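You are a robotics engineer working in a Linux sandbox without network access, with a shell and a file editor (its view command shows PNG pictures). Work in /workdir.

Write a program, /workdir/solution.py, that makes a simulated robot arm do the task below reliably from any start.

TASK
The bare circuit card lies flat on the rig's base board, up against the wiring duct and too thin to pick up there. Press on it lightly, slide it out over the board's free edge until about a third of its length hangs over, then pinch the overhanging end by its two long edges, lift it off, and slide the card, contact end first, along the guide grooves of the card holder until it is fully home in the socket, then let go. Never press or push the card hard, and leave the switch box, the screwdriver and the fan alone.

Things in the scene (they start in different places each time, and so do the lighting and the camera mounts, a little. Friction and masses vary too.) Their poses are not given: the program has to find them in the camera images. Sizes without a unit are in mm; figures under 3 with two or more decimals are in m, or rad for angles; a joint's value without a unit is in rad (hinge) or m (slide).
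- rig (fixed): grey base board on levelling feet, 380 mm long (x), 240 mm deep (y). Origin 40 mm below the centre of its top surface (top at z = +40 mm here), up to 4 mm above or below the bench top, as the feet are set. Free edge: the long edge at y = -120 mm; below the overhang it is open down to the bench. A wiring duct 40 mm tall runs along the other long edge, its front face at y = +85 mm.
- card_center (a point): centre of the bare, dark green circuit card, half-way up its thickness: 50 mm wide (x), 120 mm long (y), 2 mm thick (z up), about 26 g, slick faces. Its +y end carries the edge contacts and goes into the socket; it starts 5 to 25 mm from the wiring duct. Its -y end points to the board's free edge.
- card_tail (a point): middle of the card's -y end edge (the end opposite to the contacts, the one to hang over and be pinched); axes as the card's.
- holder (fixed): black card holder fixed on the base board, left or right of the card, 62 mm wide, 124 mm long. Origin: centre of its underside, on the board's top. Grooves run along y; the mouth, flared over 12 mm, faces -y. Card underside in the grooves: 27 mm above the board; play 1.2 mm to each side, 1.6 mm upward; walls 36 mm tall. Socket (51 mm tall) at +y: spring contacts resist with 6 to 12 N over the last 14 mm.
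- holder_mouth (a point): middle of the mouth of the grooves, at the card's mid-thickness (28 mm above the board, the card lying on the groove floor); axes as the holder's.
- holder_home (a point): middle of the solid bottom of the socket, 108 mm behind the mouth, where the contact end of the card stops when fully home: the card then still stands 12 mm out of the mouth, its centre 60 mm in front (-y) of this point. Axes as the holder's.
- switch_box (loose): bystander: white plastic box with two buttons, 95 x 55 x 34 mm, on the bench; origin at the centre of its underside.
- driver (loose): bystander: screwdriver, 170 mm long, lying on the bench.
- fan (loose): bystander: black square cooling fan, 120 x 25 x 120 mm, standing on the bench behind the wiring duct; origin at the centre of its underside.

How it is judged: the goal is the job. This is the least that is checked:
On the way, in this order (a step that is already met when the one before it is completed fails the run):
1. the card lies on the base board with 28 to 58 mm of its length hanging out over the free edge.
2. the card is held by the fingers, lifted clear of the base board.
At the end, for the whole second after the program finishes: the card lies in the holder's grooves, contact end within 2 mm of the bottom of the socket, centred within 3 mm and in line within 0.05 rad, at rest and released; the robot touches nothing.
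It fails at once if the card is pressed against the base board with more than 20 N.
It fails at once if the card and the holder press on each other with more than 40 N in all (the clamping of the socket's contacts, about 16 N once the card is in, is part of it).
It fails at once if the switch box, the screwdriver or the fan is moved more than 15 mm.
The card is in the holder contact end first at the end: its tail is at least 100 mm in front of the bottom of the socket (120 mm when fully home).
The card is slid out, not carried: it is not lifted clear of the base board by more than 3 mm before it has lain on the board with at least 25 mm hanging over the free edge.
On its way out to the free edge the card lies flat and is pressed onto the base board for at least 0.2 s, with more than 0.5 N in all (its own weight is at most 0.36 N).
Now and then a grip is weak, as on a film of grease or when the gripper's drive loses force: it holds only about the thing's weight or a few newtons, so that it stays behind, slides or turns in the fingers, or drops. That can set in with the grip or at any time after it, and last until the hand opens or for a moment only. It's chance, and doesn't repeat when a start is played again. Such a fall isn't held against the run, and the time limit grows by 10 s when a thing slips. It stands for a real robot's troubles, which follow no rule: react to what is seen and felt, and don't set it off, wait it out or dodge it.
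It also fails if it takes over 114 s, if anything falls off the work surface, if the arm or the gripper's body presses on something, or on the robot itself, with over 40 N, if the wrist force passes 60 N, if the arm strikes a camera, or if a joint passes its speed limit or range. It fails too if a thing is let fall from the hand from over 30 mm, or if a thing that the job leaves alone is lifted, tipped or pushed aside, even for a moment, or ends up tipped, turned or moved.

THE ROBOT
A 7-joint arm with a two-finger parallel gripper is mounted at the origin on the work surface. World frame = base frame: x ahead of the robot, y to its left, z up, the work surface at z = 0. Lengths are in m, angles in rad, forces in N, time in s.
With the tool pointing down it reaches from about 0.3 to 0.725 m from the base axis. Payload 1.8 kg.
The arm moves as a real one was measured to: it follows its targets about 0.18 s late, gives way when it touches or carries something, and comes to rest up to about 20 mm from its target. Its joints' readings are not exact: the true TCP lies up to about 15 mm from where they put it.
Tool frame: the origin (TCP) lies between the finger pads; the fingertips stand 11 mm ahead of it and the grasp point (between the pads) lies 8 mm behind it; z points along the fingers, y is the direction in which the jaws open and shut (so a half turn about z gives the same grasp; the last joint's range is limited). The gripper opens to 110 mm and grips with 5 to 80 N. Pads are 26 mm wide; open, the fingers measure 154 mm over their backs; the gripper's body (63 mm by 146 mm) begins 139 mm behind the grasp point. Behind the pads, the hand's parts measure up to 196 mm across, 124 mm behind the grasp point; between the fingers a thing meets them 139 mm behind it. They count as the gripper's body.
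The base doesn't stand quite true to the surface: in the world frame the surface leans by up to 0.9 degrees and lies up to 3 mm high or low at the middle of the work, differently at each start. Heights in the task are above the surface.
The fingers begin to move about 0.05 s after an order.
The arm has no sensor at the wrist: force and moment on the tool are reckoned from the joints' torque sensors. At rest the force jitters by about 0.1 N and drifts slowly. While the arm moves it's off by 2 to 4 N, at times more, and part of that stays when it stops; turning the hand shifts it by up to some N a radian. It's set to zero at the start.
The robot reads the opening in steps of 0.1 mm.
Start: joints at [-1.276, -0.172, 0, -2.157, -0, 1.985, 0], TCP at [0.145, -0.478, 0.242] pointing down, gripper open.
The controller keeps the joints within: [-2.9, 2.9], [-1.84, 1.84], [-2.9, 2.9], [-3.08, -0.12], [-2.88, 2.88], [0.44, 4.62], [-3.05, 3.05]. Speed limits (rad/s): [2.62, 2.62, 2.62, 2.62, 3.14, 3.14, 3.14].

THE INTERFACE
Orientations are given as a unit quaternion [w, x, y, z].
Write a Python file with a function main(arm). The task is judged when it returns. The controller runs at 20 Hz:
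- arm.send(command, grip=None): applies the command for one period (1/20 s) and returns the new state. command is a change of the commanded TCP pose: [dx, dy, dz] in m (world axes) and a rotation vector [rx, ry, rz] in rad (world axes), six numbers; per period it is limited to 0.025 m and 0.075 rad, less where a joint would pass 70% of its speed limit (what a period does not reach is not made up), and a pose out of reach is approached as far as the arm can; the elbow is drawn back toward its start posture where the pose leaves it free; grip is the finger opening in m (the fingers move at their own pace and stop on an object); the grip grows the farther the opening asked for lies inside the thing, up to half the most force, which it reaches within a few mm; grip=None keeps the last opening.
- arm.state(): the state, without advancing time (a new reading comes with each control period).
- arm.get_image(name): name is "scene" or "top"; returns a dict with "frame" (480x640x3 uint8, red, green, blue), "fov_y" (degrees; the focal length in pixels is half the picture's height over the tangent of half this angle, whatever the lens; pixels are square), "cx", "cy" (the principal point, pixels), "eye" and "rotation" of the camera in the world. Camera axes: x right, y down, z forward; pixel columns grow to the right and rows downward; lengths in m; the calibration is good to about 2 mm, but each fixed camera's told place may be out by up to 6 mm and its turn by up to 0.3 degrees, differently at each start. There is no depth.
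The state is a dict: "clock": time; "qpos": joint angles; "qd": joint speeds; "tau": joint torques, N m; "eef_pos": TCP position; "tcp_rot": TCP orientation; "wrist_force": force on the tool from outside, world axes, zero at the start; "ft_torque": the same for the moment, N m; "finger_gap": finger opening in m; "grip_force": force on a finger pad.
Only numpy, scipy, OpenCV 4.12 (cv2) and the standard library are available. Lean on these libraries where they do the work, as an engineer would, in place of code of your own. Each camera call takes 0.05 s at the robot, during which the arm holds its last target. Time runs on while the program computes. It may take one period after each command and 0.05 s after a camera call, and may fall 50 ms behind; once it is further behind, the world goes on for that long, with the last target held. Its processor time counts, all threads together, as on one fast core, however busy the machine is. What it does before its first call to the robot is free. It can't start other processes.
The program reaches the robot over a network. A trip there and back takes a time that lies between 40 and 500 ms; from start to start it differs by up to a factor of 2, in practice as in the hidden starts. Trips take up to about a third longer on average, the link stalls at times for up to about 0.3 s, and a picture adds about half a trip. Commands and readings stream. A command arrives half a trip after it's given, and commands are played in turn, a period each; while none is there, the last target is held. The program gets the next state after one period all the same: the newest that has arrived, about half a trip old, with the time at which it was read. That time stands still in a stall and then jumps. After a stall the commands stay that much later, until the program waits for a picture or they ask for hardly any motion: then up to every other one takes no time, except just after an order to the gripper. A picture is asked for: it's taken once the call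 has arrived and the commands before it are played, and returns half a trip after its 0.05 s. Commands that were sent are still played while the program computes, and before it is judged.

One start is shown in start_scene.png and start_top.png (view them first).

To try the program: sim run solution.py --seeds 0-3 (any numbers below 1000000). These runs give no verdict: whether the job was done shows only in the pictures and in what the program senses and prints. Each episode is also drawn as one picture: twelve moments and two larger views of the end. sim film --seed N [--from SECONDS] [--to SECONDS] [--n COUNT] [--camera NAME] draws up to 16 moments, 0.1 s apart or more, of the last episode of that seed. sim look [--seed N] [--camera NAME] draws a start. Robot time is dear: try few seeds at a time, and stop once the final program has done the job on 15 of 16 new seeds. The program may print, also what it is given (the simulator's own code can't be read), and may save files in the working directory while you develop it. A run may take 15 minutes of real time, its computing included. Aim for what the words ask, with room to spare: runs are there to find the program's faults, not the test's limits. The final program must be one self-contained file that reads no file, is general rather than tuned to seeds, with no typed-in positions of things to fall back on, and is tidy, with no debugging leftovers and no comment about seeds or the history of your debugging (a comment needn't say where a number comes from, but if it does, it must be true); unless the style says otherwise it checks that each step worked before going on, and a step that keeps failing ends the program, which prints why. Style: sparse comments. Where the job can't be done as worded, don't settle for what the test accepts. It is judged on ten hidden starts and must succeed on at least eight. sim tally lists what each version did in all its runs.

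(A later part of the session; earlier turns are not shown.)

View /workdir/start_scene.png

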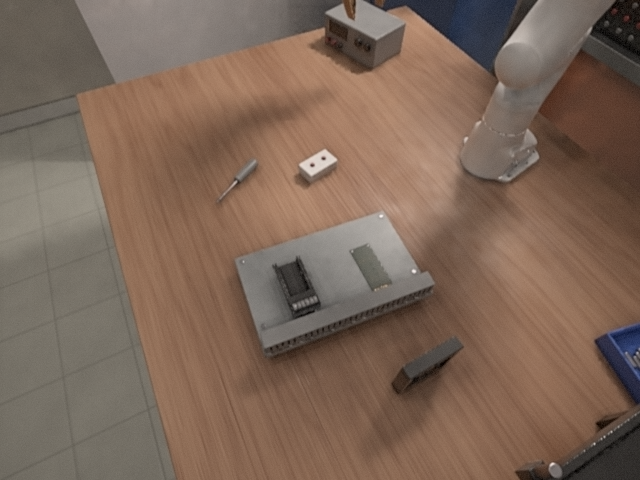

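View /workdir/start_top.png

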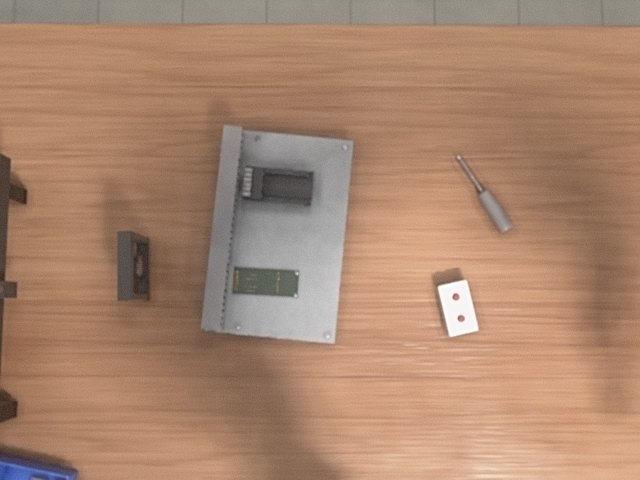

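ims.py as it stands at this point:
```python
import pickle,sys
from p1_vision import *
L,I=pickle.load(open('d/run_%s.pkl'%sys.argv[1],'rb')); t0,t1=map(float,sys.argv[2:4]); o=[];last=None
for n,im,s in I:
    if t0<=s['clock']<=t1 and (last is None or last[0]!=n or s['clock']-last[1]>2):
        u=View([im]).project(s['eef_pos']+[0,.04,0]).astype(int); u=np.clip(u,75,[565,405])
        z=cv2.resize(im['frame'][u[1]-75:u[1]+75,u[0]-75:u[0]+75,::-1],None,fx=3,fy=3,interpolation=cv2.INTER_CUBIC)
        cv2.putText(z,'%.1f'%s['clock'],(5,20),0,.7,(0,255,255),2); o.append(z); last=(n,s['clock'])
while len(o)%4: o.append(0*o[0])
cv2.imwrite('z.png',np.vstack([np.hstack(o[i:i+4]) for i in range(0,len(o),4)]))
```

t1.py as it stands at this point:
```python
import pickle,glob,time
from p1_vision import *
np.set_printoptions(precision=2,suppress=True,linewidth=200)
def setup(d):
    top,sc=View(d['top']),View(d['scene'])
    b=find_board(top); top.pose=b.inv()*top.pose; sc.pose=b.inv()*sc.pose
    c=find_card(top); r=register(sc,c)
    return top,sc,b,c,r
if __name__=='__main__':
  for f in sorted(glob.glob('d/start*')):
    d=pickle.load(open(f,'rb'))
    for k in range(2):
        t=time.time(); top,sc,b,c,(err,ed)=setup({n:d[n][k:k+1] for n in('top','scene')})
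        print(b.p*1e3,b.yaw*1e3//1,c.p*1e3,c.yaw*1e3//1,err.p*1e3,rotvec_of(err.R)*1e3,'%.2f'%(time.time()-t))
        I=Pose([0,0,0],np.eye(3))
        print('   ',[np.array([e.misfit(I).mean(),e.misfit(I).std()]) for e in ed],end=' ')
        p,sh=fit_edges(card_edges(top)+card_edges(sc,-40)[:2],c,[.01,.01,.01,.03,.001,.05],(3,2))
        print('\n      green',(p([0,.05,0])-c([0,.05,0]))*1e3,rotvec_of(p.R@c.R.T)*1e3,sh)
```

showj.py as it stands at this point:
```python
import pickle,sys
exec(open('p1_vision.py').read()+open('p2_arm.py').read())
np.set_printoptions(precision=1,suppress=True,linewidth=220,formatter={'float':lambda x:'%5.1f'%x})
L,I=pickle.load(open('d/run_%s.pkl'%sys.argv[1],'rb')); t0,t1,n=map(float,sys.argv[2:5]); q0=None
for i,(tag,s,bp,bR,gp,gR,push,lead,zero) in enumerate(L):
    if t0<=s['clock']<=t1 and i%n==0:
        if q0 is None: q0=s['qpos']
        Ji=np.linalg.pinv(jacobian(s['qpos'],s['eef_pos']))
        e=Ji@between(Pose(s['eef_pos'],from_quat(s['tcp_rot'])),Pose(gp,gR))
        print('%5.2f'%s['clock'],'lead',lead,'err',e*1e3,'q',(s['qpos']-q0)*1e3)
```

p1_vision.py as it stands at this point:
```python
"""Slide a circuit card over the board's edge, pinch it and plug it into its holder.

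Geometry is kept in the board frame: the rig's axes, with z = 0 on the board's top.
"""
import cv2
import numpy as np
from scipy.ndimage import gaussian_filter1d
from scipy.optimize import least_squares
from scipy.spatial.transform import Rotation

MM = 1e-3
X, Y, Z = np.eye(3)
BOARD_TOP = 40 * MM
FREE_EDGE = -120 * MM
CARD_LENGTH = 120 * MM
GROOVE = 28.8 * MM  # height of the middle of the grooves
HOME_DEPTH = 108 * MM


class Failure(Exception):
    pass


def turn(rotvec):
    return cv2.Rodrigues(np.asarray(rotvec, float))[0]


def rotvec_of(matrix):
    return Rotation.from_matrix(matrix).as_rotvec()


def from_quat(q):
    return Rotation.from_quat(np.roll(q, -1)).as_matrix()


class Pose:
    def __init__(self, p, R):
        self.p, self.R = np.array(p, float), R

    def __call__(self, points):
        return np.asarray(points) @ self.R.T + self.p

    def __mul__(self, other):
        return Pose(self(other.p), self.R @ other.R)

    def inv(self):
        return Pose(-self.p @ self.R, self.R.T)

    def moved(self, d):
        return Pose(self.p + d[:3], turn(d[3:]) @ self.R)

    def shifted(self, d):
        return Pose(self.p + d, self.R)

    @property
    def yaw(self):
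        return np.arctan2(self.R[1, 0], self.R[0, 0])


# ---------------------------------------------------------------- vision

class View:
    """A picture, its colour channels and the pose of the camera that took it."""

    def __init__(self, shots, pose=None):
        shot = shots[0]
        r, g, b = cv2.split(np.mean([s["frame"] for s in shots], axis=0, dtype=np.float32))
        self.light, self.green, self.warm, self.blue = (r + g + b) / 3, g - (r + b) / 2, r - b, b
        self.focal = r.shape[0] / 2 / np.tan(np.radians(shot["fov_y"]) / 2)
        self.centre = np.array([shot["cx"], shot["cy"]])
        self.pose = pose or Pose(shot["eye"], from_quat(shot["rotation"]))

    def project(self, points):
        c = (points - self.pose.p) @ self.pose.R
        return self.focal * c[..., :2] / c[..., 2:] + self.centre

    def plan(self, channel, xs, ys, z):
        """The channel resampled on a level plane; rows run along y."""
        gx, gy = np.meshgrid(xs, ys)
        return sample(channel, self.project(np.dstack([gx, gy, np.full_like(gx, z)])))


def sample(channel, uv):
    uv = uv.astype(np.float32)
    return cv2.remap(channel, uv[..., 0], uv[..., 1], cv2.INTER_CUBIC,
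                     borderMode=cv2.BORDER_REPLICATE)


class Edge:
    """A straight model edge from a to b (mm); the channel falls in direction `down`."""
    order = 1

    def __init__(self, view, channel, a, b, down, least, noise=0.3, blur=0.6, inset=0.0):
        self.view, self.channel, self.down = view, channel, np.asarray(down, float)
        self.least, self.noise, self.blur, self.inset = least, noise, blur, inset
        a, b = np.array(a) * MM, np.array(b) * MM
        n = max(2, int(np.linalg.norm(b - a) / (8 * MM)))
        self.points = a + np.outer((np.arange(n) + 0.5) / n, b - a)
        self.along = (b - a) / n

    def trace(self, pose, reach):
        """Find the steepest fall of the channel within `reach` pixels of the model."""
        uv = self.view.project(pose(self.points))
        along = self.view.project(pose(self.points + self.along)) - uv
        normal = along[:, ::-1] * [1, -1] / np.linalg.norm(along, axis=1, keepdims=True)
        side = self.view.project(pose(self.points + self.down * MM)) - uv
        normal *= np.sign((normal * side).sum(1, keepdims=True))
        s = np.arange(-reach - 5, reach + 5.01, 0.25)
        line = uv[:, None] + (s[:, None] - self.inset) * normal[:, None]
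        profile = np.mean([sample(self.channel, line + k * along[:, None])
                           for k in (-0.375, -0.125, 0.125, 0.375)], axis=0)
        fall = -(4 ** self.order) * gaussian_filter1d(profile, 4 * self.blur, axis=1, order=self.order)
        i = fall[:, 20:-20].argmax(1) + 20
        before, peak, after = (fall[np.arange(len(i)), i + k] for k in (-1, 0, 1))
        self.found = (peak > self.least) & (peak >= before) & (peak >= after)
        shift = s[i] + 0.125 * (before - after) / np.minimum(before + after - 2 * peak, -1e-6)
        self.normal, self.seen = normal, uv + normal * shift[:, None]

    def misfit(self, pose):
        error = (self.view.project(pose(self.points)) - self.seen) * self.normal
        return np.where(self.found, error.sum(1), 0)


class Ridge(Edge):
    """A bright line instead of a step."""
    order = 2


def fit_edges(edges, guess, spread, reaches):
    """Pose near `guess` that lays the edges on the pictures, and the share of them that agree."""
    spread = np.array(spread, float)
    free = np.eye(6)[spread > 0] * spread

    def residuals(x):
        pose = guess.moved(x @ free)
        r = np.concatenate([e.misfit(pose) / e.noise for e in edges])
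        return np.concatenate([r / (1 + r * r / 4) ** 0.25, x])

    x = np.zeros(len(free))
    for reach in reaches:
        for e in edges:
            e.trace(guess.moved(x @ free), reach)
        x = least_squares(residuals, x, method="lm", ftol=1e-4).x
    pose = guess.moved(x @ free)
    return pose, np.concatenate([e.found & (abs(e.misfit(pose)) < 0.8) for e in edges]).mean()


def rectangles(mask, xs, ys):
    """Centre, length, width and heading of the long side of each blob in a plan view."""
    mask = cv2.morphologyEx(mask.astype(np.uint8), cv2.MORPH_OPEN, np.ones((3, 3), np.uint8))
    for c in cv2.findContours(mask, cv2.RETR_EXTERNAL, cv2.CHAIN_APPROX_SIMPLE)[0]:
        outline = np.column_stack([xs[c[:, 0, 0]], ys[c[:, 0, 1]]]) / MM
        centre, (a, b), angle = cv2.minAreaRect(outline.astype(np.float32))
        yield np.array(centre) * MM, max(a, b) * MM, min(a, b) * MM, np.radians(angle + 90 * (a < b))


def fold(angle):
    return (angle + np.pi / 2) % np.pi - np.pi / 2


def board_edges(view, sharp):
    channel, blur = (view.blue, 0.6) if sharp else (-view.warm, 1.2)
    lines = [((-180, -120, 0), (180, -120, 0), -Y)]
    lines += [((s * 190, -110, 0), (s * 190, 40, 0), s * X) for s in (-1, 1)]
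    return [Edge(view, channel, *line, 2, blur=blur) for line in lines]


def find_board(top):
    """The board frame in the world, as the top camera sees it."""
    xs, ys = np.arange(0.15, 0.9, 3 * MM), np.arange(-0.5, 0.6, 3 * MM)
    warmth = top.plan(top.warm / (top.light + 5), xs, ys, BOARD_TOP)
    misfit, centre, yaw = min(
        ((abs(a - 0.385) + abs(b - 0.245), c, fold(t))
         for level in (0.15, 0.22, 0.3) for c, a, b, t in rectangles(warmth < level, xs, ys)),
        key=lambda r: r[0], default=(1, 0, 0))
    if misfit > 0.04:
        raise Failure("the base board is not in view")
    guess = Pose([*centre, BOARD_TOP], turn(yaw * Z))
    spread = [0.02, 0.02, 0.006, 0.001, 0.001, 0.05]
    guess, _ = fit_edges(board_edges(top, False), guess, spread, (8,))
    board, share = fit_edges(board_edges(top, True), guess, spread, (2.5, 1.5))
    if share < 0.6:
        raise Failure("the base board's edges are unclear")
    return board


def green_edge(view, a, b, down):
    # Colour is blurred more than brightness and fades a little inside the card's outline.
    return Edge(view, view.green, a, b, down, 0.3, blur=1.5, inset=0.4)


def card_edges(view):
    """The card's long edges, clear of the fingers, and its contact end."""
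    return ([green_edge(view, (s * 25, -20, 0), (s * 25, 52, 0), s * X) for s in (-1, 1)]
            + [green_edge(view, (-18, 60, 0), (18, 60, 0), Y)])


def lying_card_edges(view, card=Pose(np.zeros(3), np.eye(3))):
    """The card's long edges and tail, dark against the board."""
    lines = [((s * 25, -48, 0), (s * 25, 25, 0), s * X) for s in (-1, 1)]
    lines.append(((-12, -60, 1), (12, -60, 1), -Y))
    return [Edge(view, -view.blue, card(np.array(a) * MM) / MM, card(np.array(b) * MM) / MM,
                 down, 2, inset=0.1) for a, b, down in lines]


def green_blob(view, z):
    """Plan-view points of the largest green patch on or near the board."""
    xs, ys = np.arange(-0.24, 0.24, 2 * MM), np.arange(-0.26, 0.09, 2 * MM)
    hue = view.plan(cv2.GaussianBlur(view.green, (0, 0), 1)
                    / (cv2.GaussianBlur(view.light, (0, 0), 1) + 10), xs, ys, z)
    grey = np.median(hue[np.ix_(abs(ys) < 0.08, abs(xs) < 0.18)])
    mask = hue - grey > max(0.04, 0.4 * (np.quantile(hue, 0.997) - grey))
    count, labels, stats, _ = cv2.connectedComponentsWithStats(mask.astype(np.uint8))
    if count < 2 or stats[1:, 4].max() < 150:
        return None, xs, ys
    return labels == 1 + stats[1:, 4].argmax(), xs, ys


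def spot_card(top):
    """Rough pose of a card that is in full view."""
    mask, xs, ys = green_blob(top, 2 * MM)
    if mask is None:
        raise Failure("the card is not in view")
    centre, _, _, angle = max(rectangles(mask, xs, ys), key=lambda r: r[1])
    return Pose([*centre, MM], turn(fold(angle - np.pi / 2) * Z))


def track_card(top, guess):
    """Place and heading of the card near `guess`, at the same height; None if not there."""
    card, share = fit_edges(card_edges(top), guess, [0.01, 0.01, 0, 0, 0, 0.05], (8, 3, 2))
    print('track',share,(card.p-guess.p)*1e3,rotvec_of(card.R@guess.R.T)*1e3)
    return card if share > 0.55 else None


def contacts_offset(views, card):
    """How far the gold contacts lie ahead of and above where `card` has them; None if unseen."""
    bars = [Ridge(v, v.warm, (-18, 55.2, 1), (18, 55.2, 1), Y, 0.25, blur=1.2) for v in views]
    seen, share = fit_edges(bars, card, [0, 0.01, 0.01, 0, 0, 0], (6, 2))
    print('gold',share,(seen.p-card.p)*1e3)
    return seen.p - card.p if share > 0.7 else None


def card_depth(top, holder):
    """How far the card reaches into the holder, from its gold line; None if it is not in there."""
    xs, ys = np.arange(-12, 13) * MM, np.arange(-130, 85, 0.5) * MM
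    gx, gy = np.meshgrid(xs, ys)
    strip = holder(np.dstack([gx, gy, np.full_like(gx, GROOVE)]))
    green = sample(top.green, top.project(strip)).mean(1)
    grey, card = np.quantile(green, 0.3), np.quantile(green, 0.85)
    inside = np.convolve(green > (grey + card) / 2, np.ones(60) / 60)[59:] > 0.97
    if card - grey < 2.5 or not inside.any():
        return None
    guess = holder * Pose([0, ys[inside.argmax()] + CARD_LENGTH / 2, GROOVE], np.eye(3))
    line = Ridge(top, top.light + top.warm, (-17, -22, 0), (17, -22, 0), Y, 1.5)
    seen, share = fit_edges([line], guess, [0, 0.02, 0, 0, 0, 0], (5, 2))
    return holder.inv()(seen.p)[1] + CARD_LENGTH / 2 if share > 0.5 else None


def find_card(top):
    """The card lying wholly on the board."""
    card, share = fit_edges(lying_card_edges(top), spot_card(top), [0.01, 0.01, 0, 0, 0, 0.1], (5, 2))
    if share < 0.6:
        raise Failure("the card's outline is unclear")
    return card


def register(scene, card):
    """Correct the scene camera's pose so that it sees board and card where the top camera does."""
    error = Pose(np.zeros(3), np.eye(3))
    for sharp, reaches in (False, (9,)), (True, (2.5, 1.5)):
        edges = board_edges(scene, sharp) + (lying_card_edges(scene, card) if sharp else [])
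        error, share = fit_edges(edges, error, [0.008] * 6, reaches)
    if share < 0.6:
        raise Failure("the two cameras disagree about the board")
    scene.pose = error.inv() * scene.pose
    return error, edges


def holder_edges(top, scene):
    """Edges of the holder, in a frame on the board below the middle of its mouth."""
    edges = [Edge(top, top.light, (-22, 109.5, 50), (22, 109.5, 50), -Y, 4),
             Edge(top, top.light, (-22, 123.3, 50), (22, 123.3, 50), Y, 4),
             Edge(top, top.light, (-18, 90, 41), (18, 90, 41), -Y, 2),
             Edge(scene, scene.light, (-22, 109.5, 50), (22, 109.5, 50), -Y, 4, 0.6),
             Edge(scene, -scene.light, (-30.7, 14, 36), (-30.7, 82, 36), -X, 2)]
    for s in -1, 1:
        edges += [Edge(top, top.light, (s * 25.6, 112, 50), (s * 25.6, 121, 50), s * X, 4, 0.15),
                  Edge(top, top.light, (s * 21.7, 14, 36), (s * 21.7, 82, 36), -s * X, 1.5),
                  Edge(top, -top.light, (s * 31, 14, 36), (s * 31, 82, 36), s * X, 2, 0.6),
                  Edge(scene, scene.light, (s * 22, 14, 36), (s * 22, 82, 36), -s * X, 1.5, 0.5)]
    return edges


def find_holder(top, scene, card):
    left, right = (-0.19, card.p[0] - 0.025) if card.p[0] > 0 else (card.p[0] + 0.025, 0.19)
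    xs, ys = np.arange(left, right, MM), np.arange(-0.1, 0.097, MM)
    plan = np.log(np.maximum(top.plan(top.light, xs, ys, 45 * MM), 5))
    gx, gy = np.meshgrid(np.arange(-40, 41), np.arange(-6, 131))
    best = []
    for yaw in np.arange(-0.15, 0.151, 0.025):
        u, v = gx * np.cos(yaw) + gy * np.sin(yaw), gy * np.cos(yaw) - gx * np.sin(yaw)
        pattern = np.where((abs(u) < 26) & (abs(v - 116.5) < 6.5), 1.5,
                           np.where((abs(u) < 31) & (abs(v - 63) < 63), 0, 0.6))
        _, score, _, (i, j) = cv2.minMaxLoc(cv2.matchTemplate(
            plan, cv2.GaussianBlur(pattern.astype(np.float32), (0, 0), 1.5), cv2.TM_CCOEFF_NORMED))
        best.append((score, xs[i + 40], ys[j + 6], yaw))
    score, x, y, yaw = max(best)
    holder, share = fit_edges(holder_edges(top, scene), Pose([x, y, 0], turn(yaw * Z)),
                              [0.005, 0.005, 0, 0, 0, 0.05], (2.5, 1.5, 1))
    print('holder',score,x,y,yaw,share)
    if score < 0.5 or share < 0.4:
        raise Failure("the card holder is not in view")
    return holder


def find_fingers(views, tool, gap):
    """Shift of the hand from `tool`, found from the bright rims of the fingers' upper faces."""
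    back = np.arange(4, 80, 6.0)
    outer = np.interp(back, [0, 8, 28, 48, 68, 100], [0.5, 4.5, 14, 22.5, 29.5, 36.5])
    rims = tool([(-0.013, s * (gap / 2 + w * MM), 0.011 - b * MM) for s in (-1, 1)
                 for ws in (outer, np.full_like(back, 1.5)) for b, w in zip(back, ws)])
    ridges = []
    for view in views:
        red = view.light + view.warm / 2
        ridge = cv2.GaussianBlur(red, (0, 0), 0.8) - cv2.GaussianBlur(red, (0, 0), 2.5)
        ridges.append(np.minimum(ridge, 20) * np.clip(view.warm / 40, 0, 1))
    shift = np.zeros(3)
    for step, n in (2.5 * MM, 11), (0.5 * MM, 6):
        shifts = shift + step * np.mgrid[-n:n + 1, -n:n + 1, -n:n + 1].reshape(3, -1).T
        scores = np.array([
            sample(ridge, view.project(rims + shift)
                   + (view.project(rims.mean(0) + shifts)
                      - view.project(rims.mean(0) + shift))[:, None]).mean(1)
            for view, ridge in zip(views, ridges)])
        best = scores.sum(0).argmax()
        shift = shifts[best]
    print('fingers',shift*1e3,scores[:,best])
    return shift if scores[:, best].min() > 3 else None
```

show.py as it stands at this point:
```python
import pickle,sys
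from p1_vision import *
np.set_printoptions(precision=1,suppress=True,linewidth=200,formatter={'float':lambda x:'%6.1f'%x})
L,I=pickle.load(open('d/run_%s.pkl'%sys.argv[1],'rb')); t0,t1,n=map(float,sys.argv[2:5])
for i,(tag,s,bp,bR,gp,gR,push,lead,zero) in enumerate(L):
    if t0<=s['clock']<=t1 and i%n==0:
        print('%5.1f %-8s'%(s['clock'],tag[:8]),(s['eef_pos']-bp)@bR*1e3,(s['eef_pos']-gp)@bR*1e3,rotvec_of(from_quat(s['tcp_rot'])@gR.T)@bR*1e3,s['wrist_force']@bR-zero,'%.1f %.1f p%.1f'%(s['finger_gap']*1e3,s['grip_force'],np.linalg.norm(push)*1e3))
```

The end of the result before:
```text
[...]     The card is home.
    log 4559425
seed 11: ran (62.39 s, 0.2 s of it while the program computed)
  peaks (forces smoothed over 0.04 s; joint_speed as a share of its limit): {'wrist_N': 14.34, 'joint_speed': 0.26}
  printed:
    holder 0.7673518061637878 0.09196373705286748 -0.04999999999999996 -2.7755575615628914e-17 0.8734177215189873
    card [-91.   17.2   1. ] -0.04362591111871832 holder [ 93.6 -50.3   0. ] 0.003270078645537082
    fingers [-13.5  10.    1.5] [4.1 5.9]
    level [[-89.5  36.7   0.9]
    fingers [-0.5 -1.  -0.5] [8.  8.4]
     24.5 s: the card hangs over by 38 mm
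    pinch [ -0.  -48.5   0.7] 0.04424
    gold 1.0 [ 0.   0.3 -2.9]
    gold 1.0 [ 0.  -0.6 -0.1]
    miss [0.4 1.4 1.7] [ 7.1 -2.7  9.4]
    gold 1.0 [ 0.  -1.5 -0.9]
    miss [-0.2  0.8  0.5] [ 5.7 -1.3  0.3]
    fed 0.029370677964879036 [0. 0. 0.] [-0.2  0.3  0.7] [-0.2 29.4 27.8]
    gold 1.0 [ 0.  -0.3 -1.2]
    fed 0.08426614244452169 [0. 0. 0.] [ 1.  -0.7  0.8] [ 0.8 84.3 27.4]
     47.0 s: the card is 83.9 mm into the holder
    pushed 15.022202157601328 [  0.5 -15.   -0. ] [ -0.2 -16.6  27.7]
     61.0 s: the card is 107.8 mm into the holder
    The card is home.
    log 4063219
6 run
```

```bash
cd /workdir; python3 show.py 4448582 60 85 8; python3 ims.py 4448582 3 30; cp z.png z2.png; python3 ims.py 4448582 38 90
```

View /workdir/z2.png

View /workdir/z.png

```text
 60.2 push_hom [  72.5 -133.8   35.0] [   0.7   -1.8    0.7] [   7.6   -0.2   -3.5] [   1.1   -2.1    1.2] 76.0 0.0 p0.0
 60.6 push_hom [  73.2 -134.0   32.3] [   1.8   -7.7   -0.4] [ 129.0   -6.6   -2.3] [   1.2   -2.4    0.4] 20.3 0.0 p0.0
 61.0 push_hom [  73.2 -123.6   30.7] [   2.6   -6.8    0.6] [ 201.4   -2.5    1.0] [   0.7   -3.8    0.7] 20.0 0.0 p0.0
 61.4 push_hom [  70.3 -111.6   32.0] [   0.2   -2.0    3.9] [ 139.4    1.0    8.4] [   1.1   -3.1    2.7] 20.0 1.4 p0.0
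 61.8 push_hom [  68.1 -110.2   31.8] [  -2.0   -1.5    4.0] [  18.1    2.0   14.1] [   0.5   -4.1    2.2] 20.0 1.3 p0.0
 62.2 push_hom [  68.4 -110.7   29.2] [  -1.6   -2.1    1.4] [   9.9    4.2   15.1] [  -0.3   -3.2    2.0] 20.0 0.6 p0.0
 62.6 push_hom [  69.9 -110.7   28.0] [  -0.1   -2.1    0.2] [   6.7    3.8   16.3] [  -0.2   -3.0    1.8] 20.0 0.5 p0.0
 63.0 push_hom [  69.5 -110.7   27.3] [  -0.5   -2.1   -0.5] [   3.6    3.9   15.2] [  -0.1   -3.2    1.8] 20.0 0.5 p0.0
 63.4 push_hom [  69.4 -110.7   27.1] [  -0.6   -2.1   -0.7] [   2.4    3.5   12.4] [  -0.1   -3.2    2.2] 20.0 0.6 p0.0
 63.8 push_hom [  69.5 -110.7   27.2] [  -0.5   -3.0   -0.6] [   0.5    3.3   10.0] [  -0.1   -0.1    0.0] 20.0 0.6 p2.3
 64.2 push_hom [  69.6 -110.1   27.2] [  -0.5   -2.9   -0.6] [  -1.8    3.0    7.4] [  -0.4   -2.4    0.1] 20.0 1.7 p8.2
 64.6 push_hom [  69.6 -109.6   27.2] [  -0.5   -2.9   -0.6] [  -5.5    2.6    6.0] [  -0.7   -5.0    0.6] 20.0 2.9 p14.0
 65.0 push_hom [  69.7 -109.1   27.3] [  -0.4   -2.9   -0.5] [ -12.9    1.9    6.1] [  -0.7   -6.8    1.4] 20.0 3.8 p20.0
 65.4 push_hom [  69.6 -108.7   27.5] [  -0.4   -2.9   -0.3] [ -20.1    1.7    5.9] [  -0.6   -8.4    0.8] 20.0 4.7 p25.9
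 65.8 push_hom [  69.5 -108.3   27.8] [  -0.6   -2.9   -0.0] [ -27.6    2.0    5.7] [  -0.3  -10.2    0.7] 20.0 5.6 p31.4
 66.2 push_hom [  69.1 -107.9   28.0] [  -1.0   -2.9    0.2] [ -34.3    3.1    5.5] [  -0.8  -11.9    0.8] 20.0 6.3 p35.4
 66.6 push_hom [  68.7 -107.6   28.2] [  -1.4   -2.9    0.4] [ -39.1    4.2    5.3] [  -0.4  -12.8    1.0] 20.0 6.8 p38.4
 67.0 push_hom [  68.4 -107.4   28.4] [  -1.8   -2.9    0.6] [ -43.0    5.2    5.1] [  -0.3  -14.1    1.1] 20.0 7.3 p40.7
 67.4 push_hom [  68.1 -107.2   28.5] [  -2.0   -2.9    0.7] [ -45.7    5.8    4.9] [  -0.3  -14.7    1.1] 20.0 7.6 p42.3
 67.8 push_hom [  68.0 -107.1   28.6] [  -2.1   -2.9    0.8] [ -47.7    6.3    4.8] [  -0.4  -15.2    0.8] 20.0 7.8 p38.8
 68.2 push_hom [  68.1 -108.0   28.6] [  -2.0   -3.7    0.8] [ -48.7    6.3    3.8] [  -0.1  -10.8    0.9] 20.0 5.7 p21.5
 68.6 push_hom [  68.1 -109.2   28.6] [  -2.0   -4.9    0.8] [ -47.9    6.5    0.4] [  -0.4   -5.1    0.8] 20.0 2.9 p4.3
 69.0 push_hom [  68.1 -110.4   28.5] [  -1.7    6.6    0.7] [ -31.7    8.4  -14.7] [  -0.2   -0.7    0.7] 20.0 1.0 p0.0
 69.4 push_hom [  68.5 -120.3   25.6] [  -1.2   -1.0   -2.2] [ -59.3    7.4   -1.7] [   0.1    2.1   -0.1] 20.0 0.0 p0.0
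 69.8 push_hom [  68.6 -115.5   25.0] [  -1.1    4.1   -2.8] [-167.9   11.0    1.3] [   1.2    0.7   -1.2] 20.0 0.0 p0.0
 70.2 push_hom [  66.1 -124.1   28.4] [  -3.6   -4.1    0.6] [-196.4    5.5   -8.3] [   2.0    2.0   -1.6] 20.0 0.0 p0.0
 70.6 push_hom [  63.6 -125.9   24.4] [  -6.1   -5.8   -3.4] [-105.7   20.4   -9.1] [   0.7    1.1   -2.3] 20.0 0.0 p0.0
 71.0 measure_ [  68.3 -127.1   21.7] [  -1.5   -6.9   -6.1] [ -31.5   15.3  -14.5] [   0.2    0.8   -2.8] 20.0 0.0 p0.0
 71.9 push_hom [  70.2 -123.3   24.5] [   0.5   -4.4   -3.3] [  14.2    9.0  -11.7] [   1.1    1.0   -2.4] 20.0 0.0 p0.0
 72.3 push_hom [  72.7 -120.6   25.1] [   2.7   -8.0   -2.7] [ 167.2   -9.0    3.9] [   1.1    1.9   -2.0] 20.0 0.0 p0.0
 72.7 push_hom [  74.9 -112.6   27.0] [   4.8   -7.9   -0.8] [ 190.1  -10.1   13.2] [   2.5   -0.7   -1.5] 20.0 1.4 p0.0
 73.1 push_hom [  71.7 -109.8   31.8] [   1.4   -9.6    4.0] [  94.9   -3.5   20.8] [   2.4   -1.4    2.2] 20.0 2.7 p0.0
 73.5 push_hom [  71.4 -108.9   32.7] [   1.2   -8.9    4.9] [   4.4   -6.3   21.7] [   1.6   -2.6    2.7] 20.0 3.0 p0.0
 73.9 push_hom [  71.7 -109.1   32.8] [   1.5   -9.1    5.0] [   2.6   -6.8   20.7] [   0.5   -1.8    2.6] 20.0 2.5 p0.0
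 74.3 push_hom [  71.9 -109.1   32.6] [   1.7   -9.1    4.8] [   0.8   -6.7   18.2] [  -0.2   -1.9    3.2] 20.0 2.7 p0.0
 74.7 push_hom [  72.3 -109.5   30.2] [   2.1   -9.5    2.4] [  -1.3   -4.1   12.9] [   0.4   -2.5    2.7] 20.0 2.2 p0.0
 75.1 push_hom [  72.8 -109.5   29.0] [   2.5   -9.5    1.2] [  -2.9   -3.3    9.1] [   0.2   -3.0    3.2] 20.0 2.4 p0.0
 75.5 push_hom [  72.7 -109.5   29.0] [   2.6   -3.0    1.2] [  -4.0   -3.2    6.3] [   0.1   -0.5    0.2] 20.0 2.6 p11.3
 75.9 push_hom [  72.6 -108.9   29.1] [   2.5   -2.9    1.3] [  -8.5   -3.7    5.8] [   0.3   -2.6    0.3] 20.0 3.8 p17.2
 76.3 push_hom [  72.6 -108.7   29.1] [   2.5   -3.0    1.3] [  -8.5   -3.7    6.2] [   0.2   -3.9    0.3] 20.0 4.4 p23.3
 76.7 push_hom [  72.6 -108.2   29.1] [   2.5   -3.0    1.3] [ -13.5   -4.1   11.4] [   0.4   -5.4    0.4] 20.0 5.3 p29.2
 77.1 push_hom [  72.6 -107.8   29.3] [   2.5   -3.0    1.5] [ -20.9   -4.9   12.6] [   0.3   -7.2    0.6] 20.0 6.3 p35.2
 77.5 push_hom [  72.6 -107.4   29.3] [   2.4   -3.0    1.5] [ -28.2   -5.5   13.1] [   0.1   -9.1    0.8] 20.0 7.2 p41.2
 77.9 push_hom [  72.4 -107.0   29.5] [   2.3   -3.0    1.7] [ -35.6   -5.8   13.6] [   0.4  -11.2    0.8] 20.0 8.2 p47.2
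 78.3 push_hom [  72.2 -106.6   29.6] [   2.1   -3.0    1.8] [ -42.8   -6.1   14.1] [   0.7  -13.1    1.0] 20.0 9.1 p52.5
 78.7 push_hom [  72.0 -106.2   29.8] [   1.8   -3.0    2.0] [ -49.2   -6.1   14.5] [   0.6  -14.7    0.8] 19.9 9.8 p56.3
 79.1 push_hom [  71.7 -106.0   29.9] [   1.6   -3.0    2.1] [ -53.7   -6.0   14.7] [   0.5  -15.8    1.2] 19.9 10.3 p59.1
 79.5 push_hom [  71.6 -105.8   30.0] [   1.4   -3.0    2.2] [ -57.2   -5.7   14.9] [   0.3  -16.5    1.0] 19.9 10.7 p61.2
 79.9 push_hom [  71.3 -105.6   30.1] [   1.1   -3.0    2.3] [ -59.9   -4.9   15.1] [   0.1  -17.2    1.0] 19.9 11.0 p62.9
 80.3 push_hom [  71.0 -105.5   30.3] [   0.9   -2.9    2.5] [ -62.0   -4.1   15.2] [   0.3  -17.7    1.1] 19.9 11.3 p54.3
 80.7 push_hom [  71.1 -106.5   30.3] [   0.9   -4.0    2.5] [ -62.7   -4.1   14.0] [  -0.3  -11.1    1.0] 19.9 8.2 p36.2
 81.1 push_hom [  71.1 -107.7   30.2] [   0.9   -5.2    2.4] [ -56.3   -3.3    3.4] [  -0.2   -5.1    0.6] 20.0 5.4 p18.1
 81.5 push_hom [  71.0 -109.2   30.0] [   0.8   -6.6    2.2] [ -38.9   -1.1  -12.4] [   0.5    1.1   -1.1] 20.0 2.5 p0.0
 81.9 push_hom [  69.1 -110.7   28.3] [  -0.7    6.8    0.5] [ -20.4    4.6  -13.1] [   0.7    5.1   -3.5] 20.0 0.2 p0.0
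 82.3 push_hom [  66.3 -118.6   25.6] [  -3.5   -0.6   -2.2] [ -97.7   15.0  -12.0] [  -0.1    5.7   -3.3] 20.0 0.0 p0.0
 82.7 push_hom [  66.8 -115.3   25.3] [  -3.0    3.6   -2.5] [-185.2   17.9   -6.9] [   1.9    4.3   -3.4] 20.0 0.0 p0.0
 83.1 push_hom [  63.2 -124.0   26.5] [  -6.5   -4.2   -1.3] [-189.9   13.0  -15.4] [   0.5    5.7   -3.4] 20.0 0.0 p0.0
 83.5 measure_ [  67.8 -126.6   21.1] [  -1.9   -6.5   -6.7] [ -77.1   19.4  -17.5] [  -0.3    5.1   -4.2] 20.0 0.0 p0.0
 83.9 measure_ [  71.3 -125.6   21.1] [   1.6   -5.5   -6.7] [ -29.3   13.3  -15.6] [   0.6    5.4   -4.4] 20.0 0.0 p0.0
```

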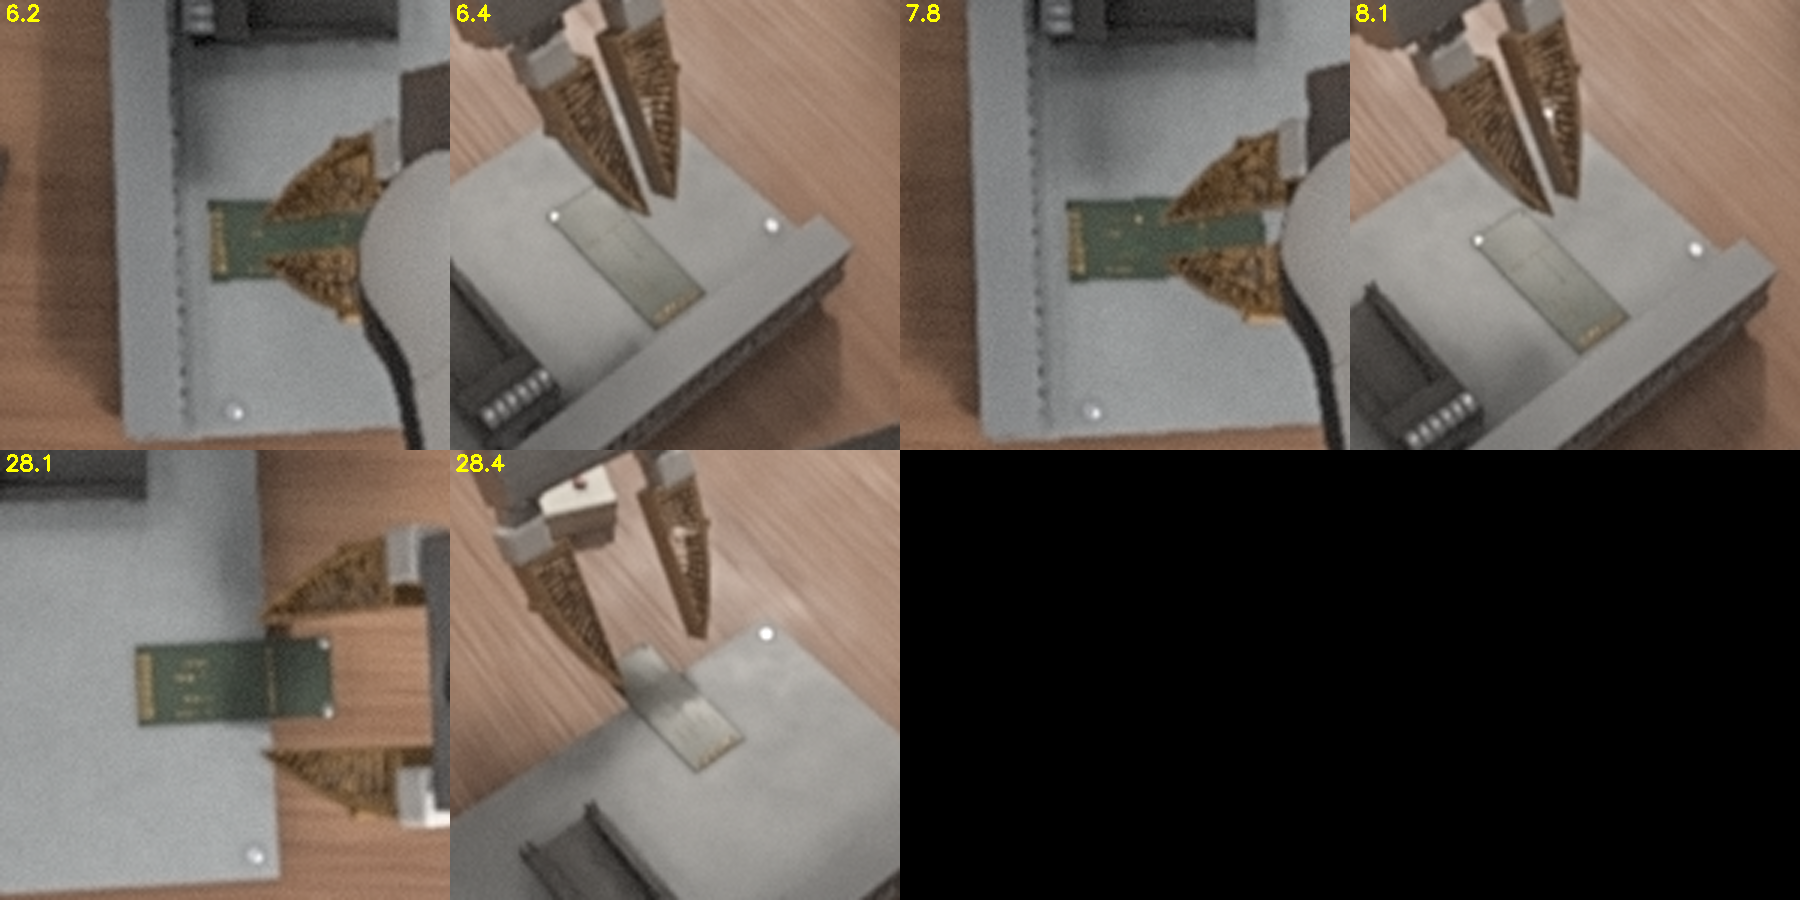

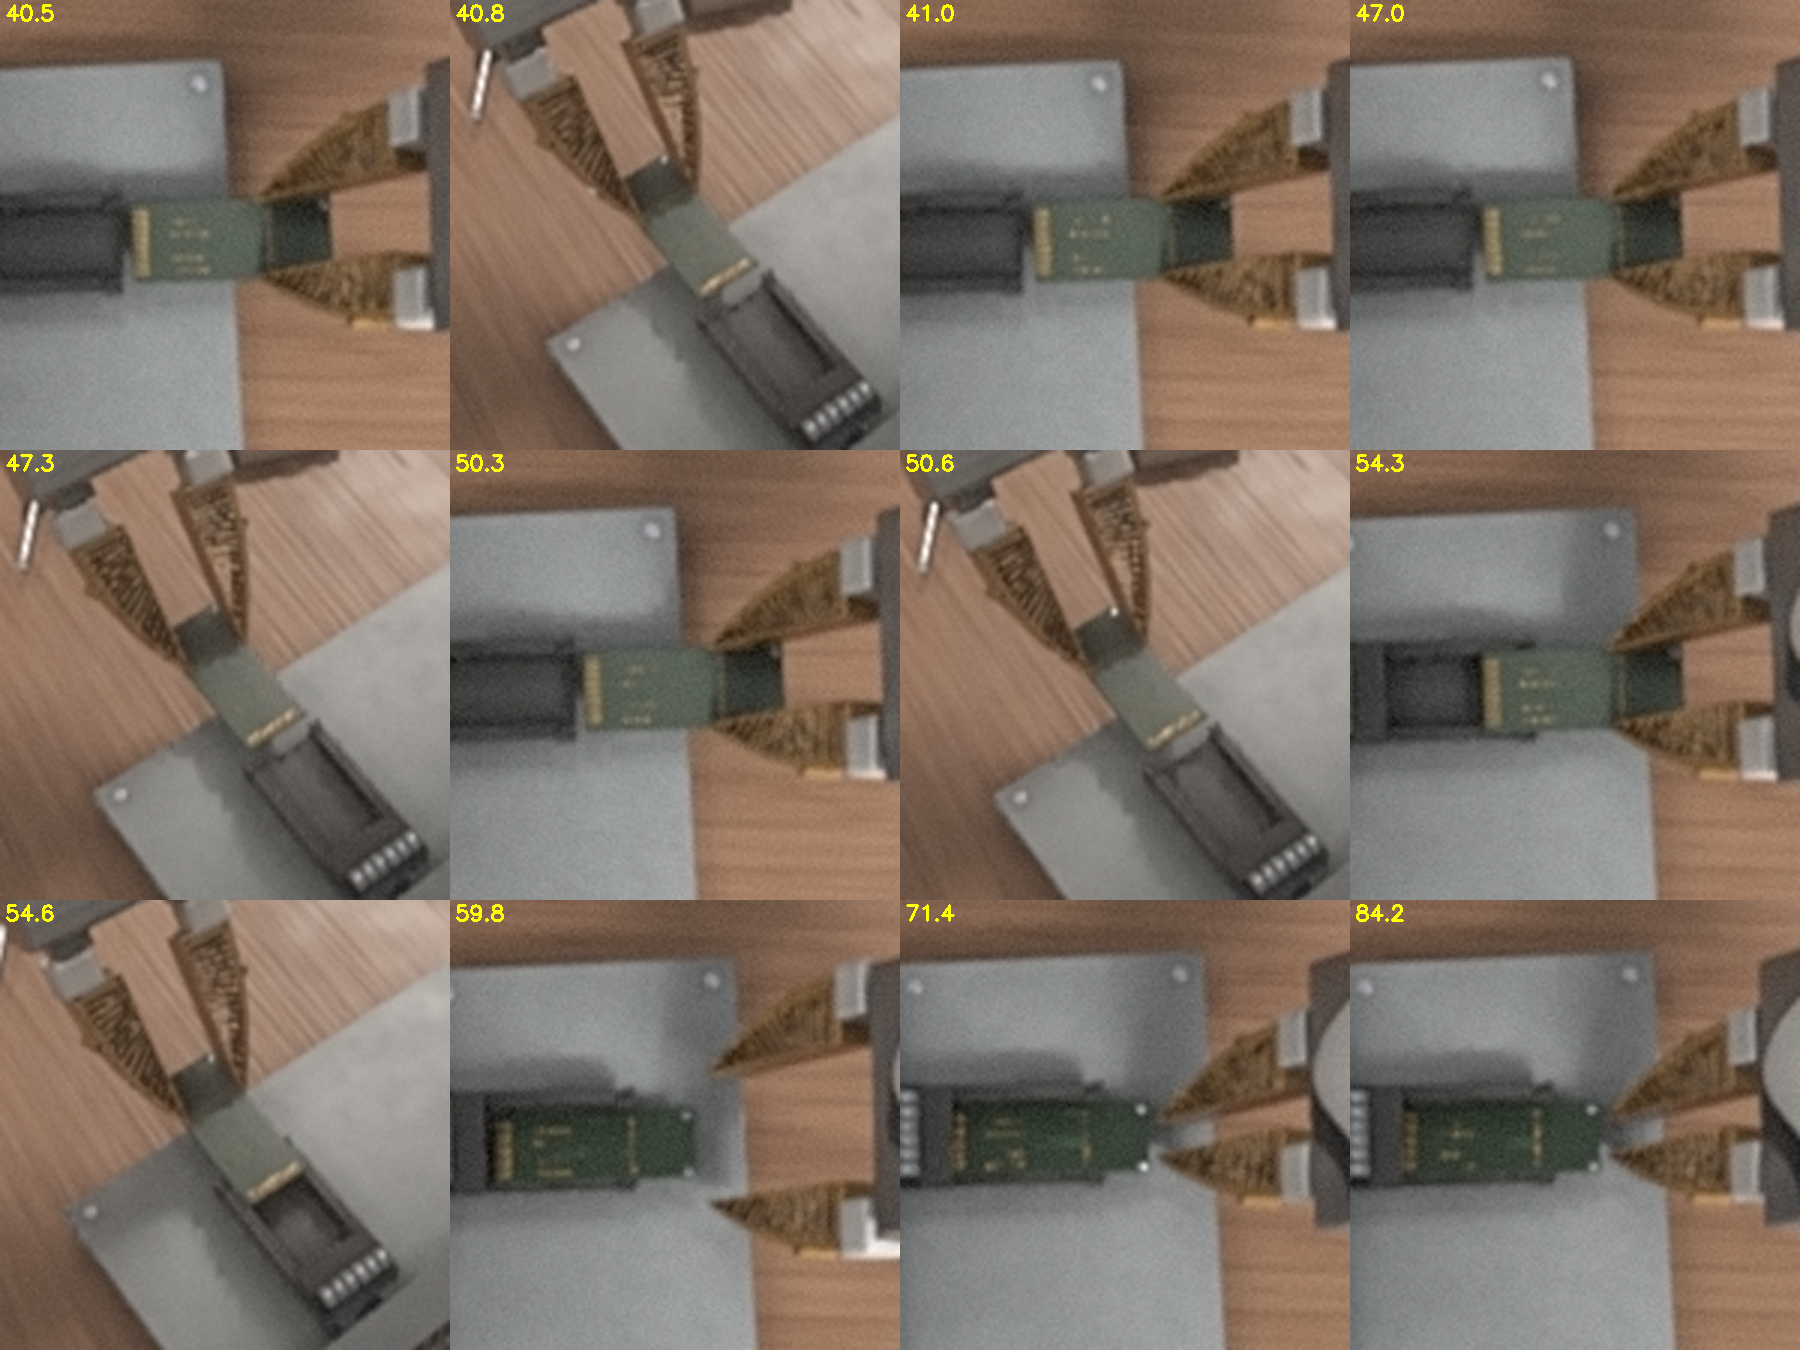

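```bash
cd /workdir; python3 - <<'E'
s=open('p1_vision.py').read()
a=s.index('def find_fingers')
open('oldf.py','w').write('from p1_vision import *\n'+s[a:].replace('find_fingers','old_fingers').replace("    print('fingers',shift*1e3,scores[:,best])\n","").replace('return shift if','return shift,scores[:,best].min() #'))
s=s[:a]+'''def silhouette_match(view, tool, gap):
    """Correlation of the picture with the fingers' outline, by pixel offset from its centre."""
    back, thick, half = np.array(FINGER).T * MM
    fingers = [view.project(tool([(x * h, s * (gap / 2 + y * t), 11 * MM - b)
                                  for b, t, h in zip(back, thick, half)
                                  for x in (-1, 1) for y in (0, 1)])) for s in (-1, 1)]
    low = np.min(fingers, axis=(0, 1)).round().astype(int) - 8
    size = np.max(fingers, axis=(0, 1)).round().astype(int) + 8 - low

    def draw(corners):
        canvas = np.zeros(size[::-1], np.uint8)
        for finger in fingers:
            hull = cv2.convexHull((16 * (finger[:corners] - low)).astype(np.int32))
            cv2.fillConvexPoly(canvas, hull, 255, cv2.LINE_AA, 4)
        return canvas

    pattern = cv2.GaussianBlur(draw(None).astype(np.float32), (0, 0), 1.8)
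    window = cv2.dilate(draw(-4), cv2.getStructuringElement(cv2.MORPH_ELLIPSE, (13, 13)))
    crop = [cv2.getRectSubPix(c, tuple(map(int, size + 2 * SEARCH)), tuple(low + (size - 1) / 2))
            for c in (view.yellow, view.light)]
    hue = np.minimum(crop[0] / (cv2.GaussianBlur(crop[1], (0, 0), 1.8) + 5), 0.45)
    return np.nan_to_num(cv2.matchTemplate(hue, pattern, cv2.TM_CCOEFF_NORMED, mask=window))


def find_fingers(views, tool, gap):
    """Shift of the hand from `tool` that fits the fingers in all views; None if unseen."""
    matches = [silhouette_match(view, tool, gap) for view in views]
    shift = np.zeros(3)
    for step, n in (2.5 * MM, 11), (0.5 * MM, 8):
        shifts = shift + step * np.mgrid[-n:n + 1, -n:n + 1, -n:n + 1].reshape(3, -1).T
        scores = np.array([
            sample(match, (view.project(tool.p + shifts) - view.project(tool.p) + SEARCH)[None])[0]
            for view, match in zip(views, matches)])
        best = scores.sum(0).argmax()
        shift = shifts[best]
    print('fingers',shift*1e3,scores[:,best]*100)
    return shift if scores[:, best].min() > 0.5 else None
'''
s=s.replace('''        self.focal =''','''        self.yellow = np.minimum(r, g) - b
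        self.focal =''').replace('HOME_DEPTH = 108 * MM\n','''HOME_DEPTH = 108 * MM
# Sections of a finger in mm: distance from its tip, thickness and half width.
FINGER = [(0, 1.5, 8), (8, 7, 8.5), (28, 16.5, 9.5), (48, 25, 10.5), (68, 32, 11.5), (100, 39, 13)]
SEARCH = 26  # pixels
''')
open('p1_vision.py','w').write(s)
E
cat > t14.py <<'E'
from t1 import *
import io,contextlib
from oldf import old_fingers
np.set_printoptions(precision=1,formatter={'float':lambda x:'%5.1f'%x})
D=[]
for f in sorted(glob.glob('d/run_*')):
    L,I=pickle.load(open(f,'rb'))
    top,sc,b,c,_=setup({'top':[i[1] for i in I[:3]],'scene':[i[1] for i in I[3:5]]}); cams={'top':top.pose,'scene':sc.pose}
    print(f,c.p[0]>0)
    for k in range(6,len(I)):
        s=I[k][2]
        if I[k][0]=='scene' and (s['finger_gap']>.06 or s['finger_gap']<.03):
            kt=k+1 if k+1<len(I) and I[k+1][2]['clock']-s['clock']<.6 else k-1
            V=[View([I[j][1]],cams[I[j][0]]) for j in(kt,k)]
            tool=b.inv()*Pose(s['eef_pos'],from_quat(s['tcp_rot']))
            o,so=old_fingers(V,tool,s['finger_gap']); t=time.time()
            with contextlib.redirect_stdout(io.StringIO()) as buf: n=find_fingers(V,tool,s['finger_gap'])
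            print('  %.1f gap %.0f'%(s['clock'],s['finger_gap']*1e3),o*1e3,'%4.1f'%so,buf.getvalue().strip(),'%.2f'%(time.time()-t))
            if so>7 and n is not None: D.append(n-o)
print(np.mean(D,0)*1e3,np.std(D,0)*1e3)
E
python3 t14.py
```

```text
d/run_3948510.pkl True
  7.5 gap 20 [ -7.5   6.5  -4.0]  7.7 fingers [ -8.0  12.0  -5.0] [ 78.8  86.1] 0.01
  27.4 gap 76 [ -4.5   6.0  -3.5]  9.2 fingers [ -6.0   9.5  -5.5] [ 86.8  94.5] 0.01
d/run_4063219.pkl False
  6.0 gap 20 [-13.5  10.0   1.5]  4.1 fingers [-11.5  10.5   8.5] [ 72.8  83.3] 0.01
  24.5 gap 76 [-13.5   9.0  -0.5]  7.9 fingers [ -9.5  11.5   2.5] [ 84.7  86.4] 0.01
d/run_4127276.pkl True
  6.4 gap 20 [ -3.0   4.0  -2.0] 11.2 fingers [ -3.5   9.0  -3.5] [ 89.0  89.8] 0.01
  18.0 gap 76 [ -3.0   4.5   1.0] 12.8 fingers [ -3.0   8.0   1.0] [ 80.5  95.7] 0.02
d/run_4147281.pkl True
  6.8 gap 20 [  0.0   8.5  -0.5] 15.6 fingers [  0.5  15.0  -3.5] [ 87.7  88.1] 0.01
  19.9 gap 76 [  1.0   9.5   1.0] 10.7 fingers [  0.0  17.0   2.5] [ 68.1  77.0] 0.01
d/run_4168295.pkl False
  7.4 gap 20 [ -7.5   8.5  -6.5] 13.9 fingers [ -6.0  14.5  -4.5] [ 67.6  84.3] 0.01
  27.4 gap 76 [ -6.0   9.0  -3.5] 14.9 fingers [ -5.5  12.5  -1.0] [ 86.0  93.5] 0.01
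d/run_4184310.pkl True
  7.9 gap 20 [-11.5   6.5  -5.0]  5.8 fingers [-11.0  12.0  -3.5] [ 85.4  86.9] 0.01
  26.2 gap 76 [-12.0   8.0   5.5]  1.9 fingers [-10.0  10.0 -10.0] [ 82.1  77.2] 0.01
d/run_4292939.pkl False
  6.4 gap 20 [  1.5  10.0  -3.5] 17.1 fingers [  2.0  13.0  -2.5] [ 88.5  85.8] 0.01
  25.1 gap 76 [  3.5  11.0  -3.0] 15.1 fingers [  4.5  14.5  -7.0] [ 86.9  77.2] 0.01
  44.0 gap 76 [  3.5  11.5  -1.0] 14.6 fingers [  3.0  17.0  -1.0] [ 85.5  62.9] 0.02
d/run_4448582.pkl False
  6.4 gap 20 [ -6.0  10.0   3.5]  2.7 fingers [ -5.5   9.0   7.5] [ 77.2  87.4] 0.02
  8.1 gap 20 [ -1.5 -16.0 -15.5]  3.7 fingers [ -4.5   7.0   9.5] [ 89.5  86.3] 0.01
  28.4 gap 76 [ -6.5 -24.5 -30.0]  1.3 fingers [ -3.0   6.5   4.5] [ 77.7  89.8] 0.02
d/run_4559425.pkl True
  6.9 gap 20 [ -7.5   6.0  -4.0]  9.4 fingers [ -7.0  10.5  -3.0] [ 86.9  90.9] 0.01
  26.2 gap 76 [ -6.0   8.0  -2.5]  9.5 fingers [ -5.0   9.5  -7.5] [ 86.4  81.4] 0.02
d/run_4566885.pkl False
  6.4 gap 20 [ -9.5   5.5  -2.0]  9.6 fingers [ -6.5  10.5   6.5] [ 81.9  84.3] 0.02
  25.5 gap 76 [ -6.5   6.5   2.0]  9.1 fingers [ -5.5  11.5  -5.5] [ 76.7  67.2] 0.02
[  0.6   4.5  -0.3] [  1.4   1.5   3.6]
```

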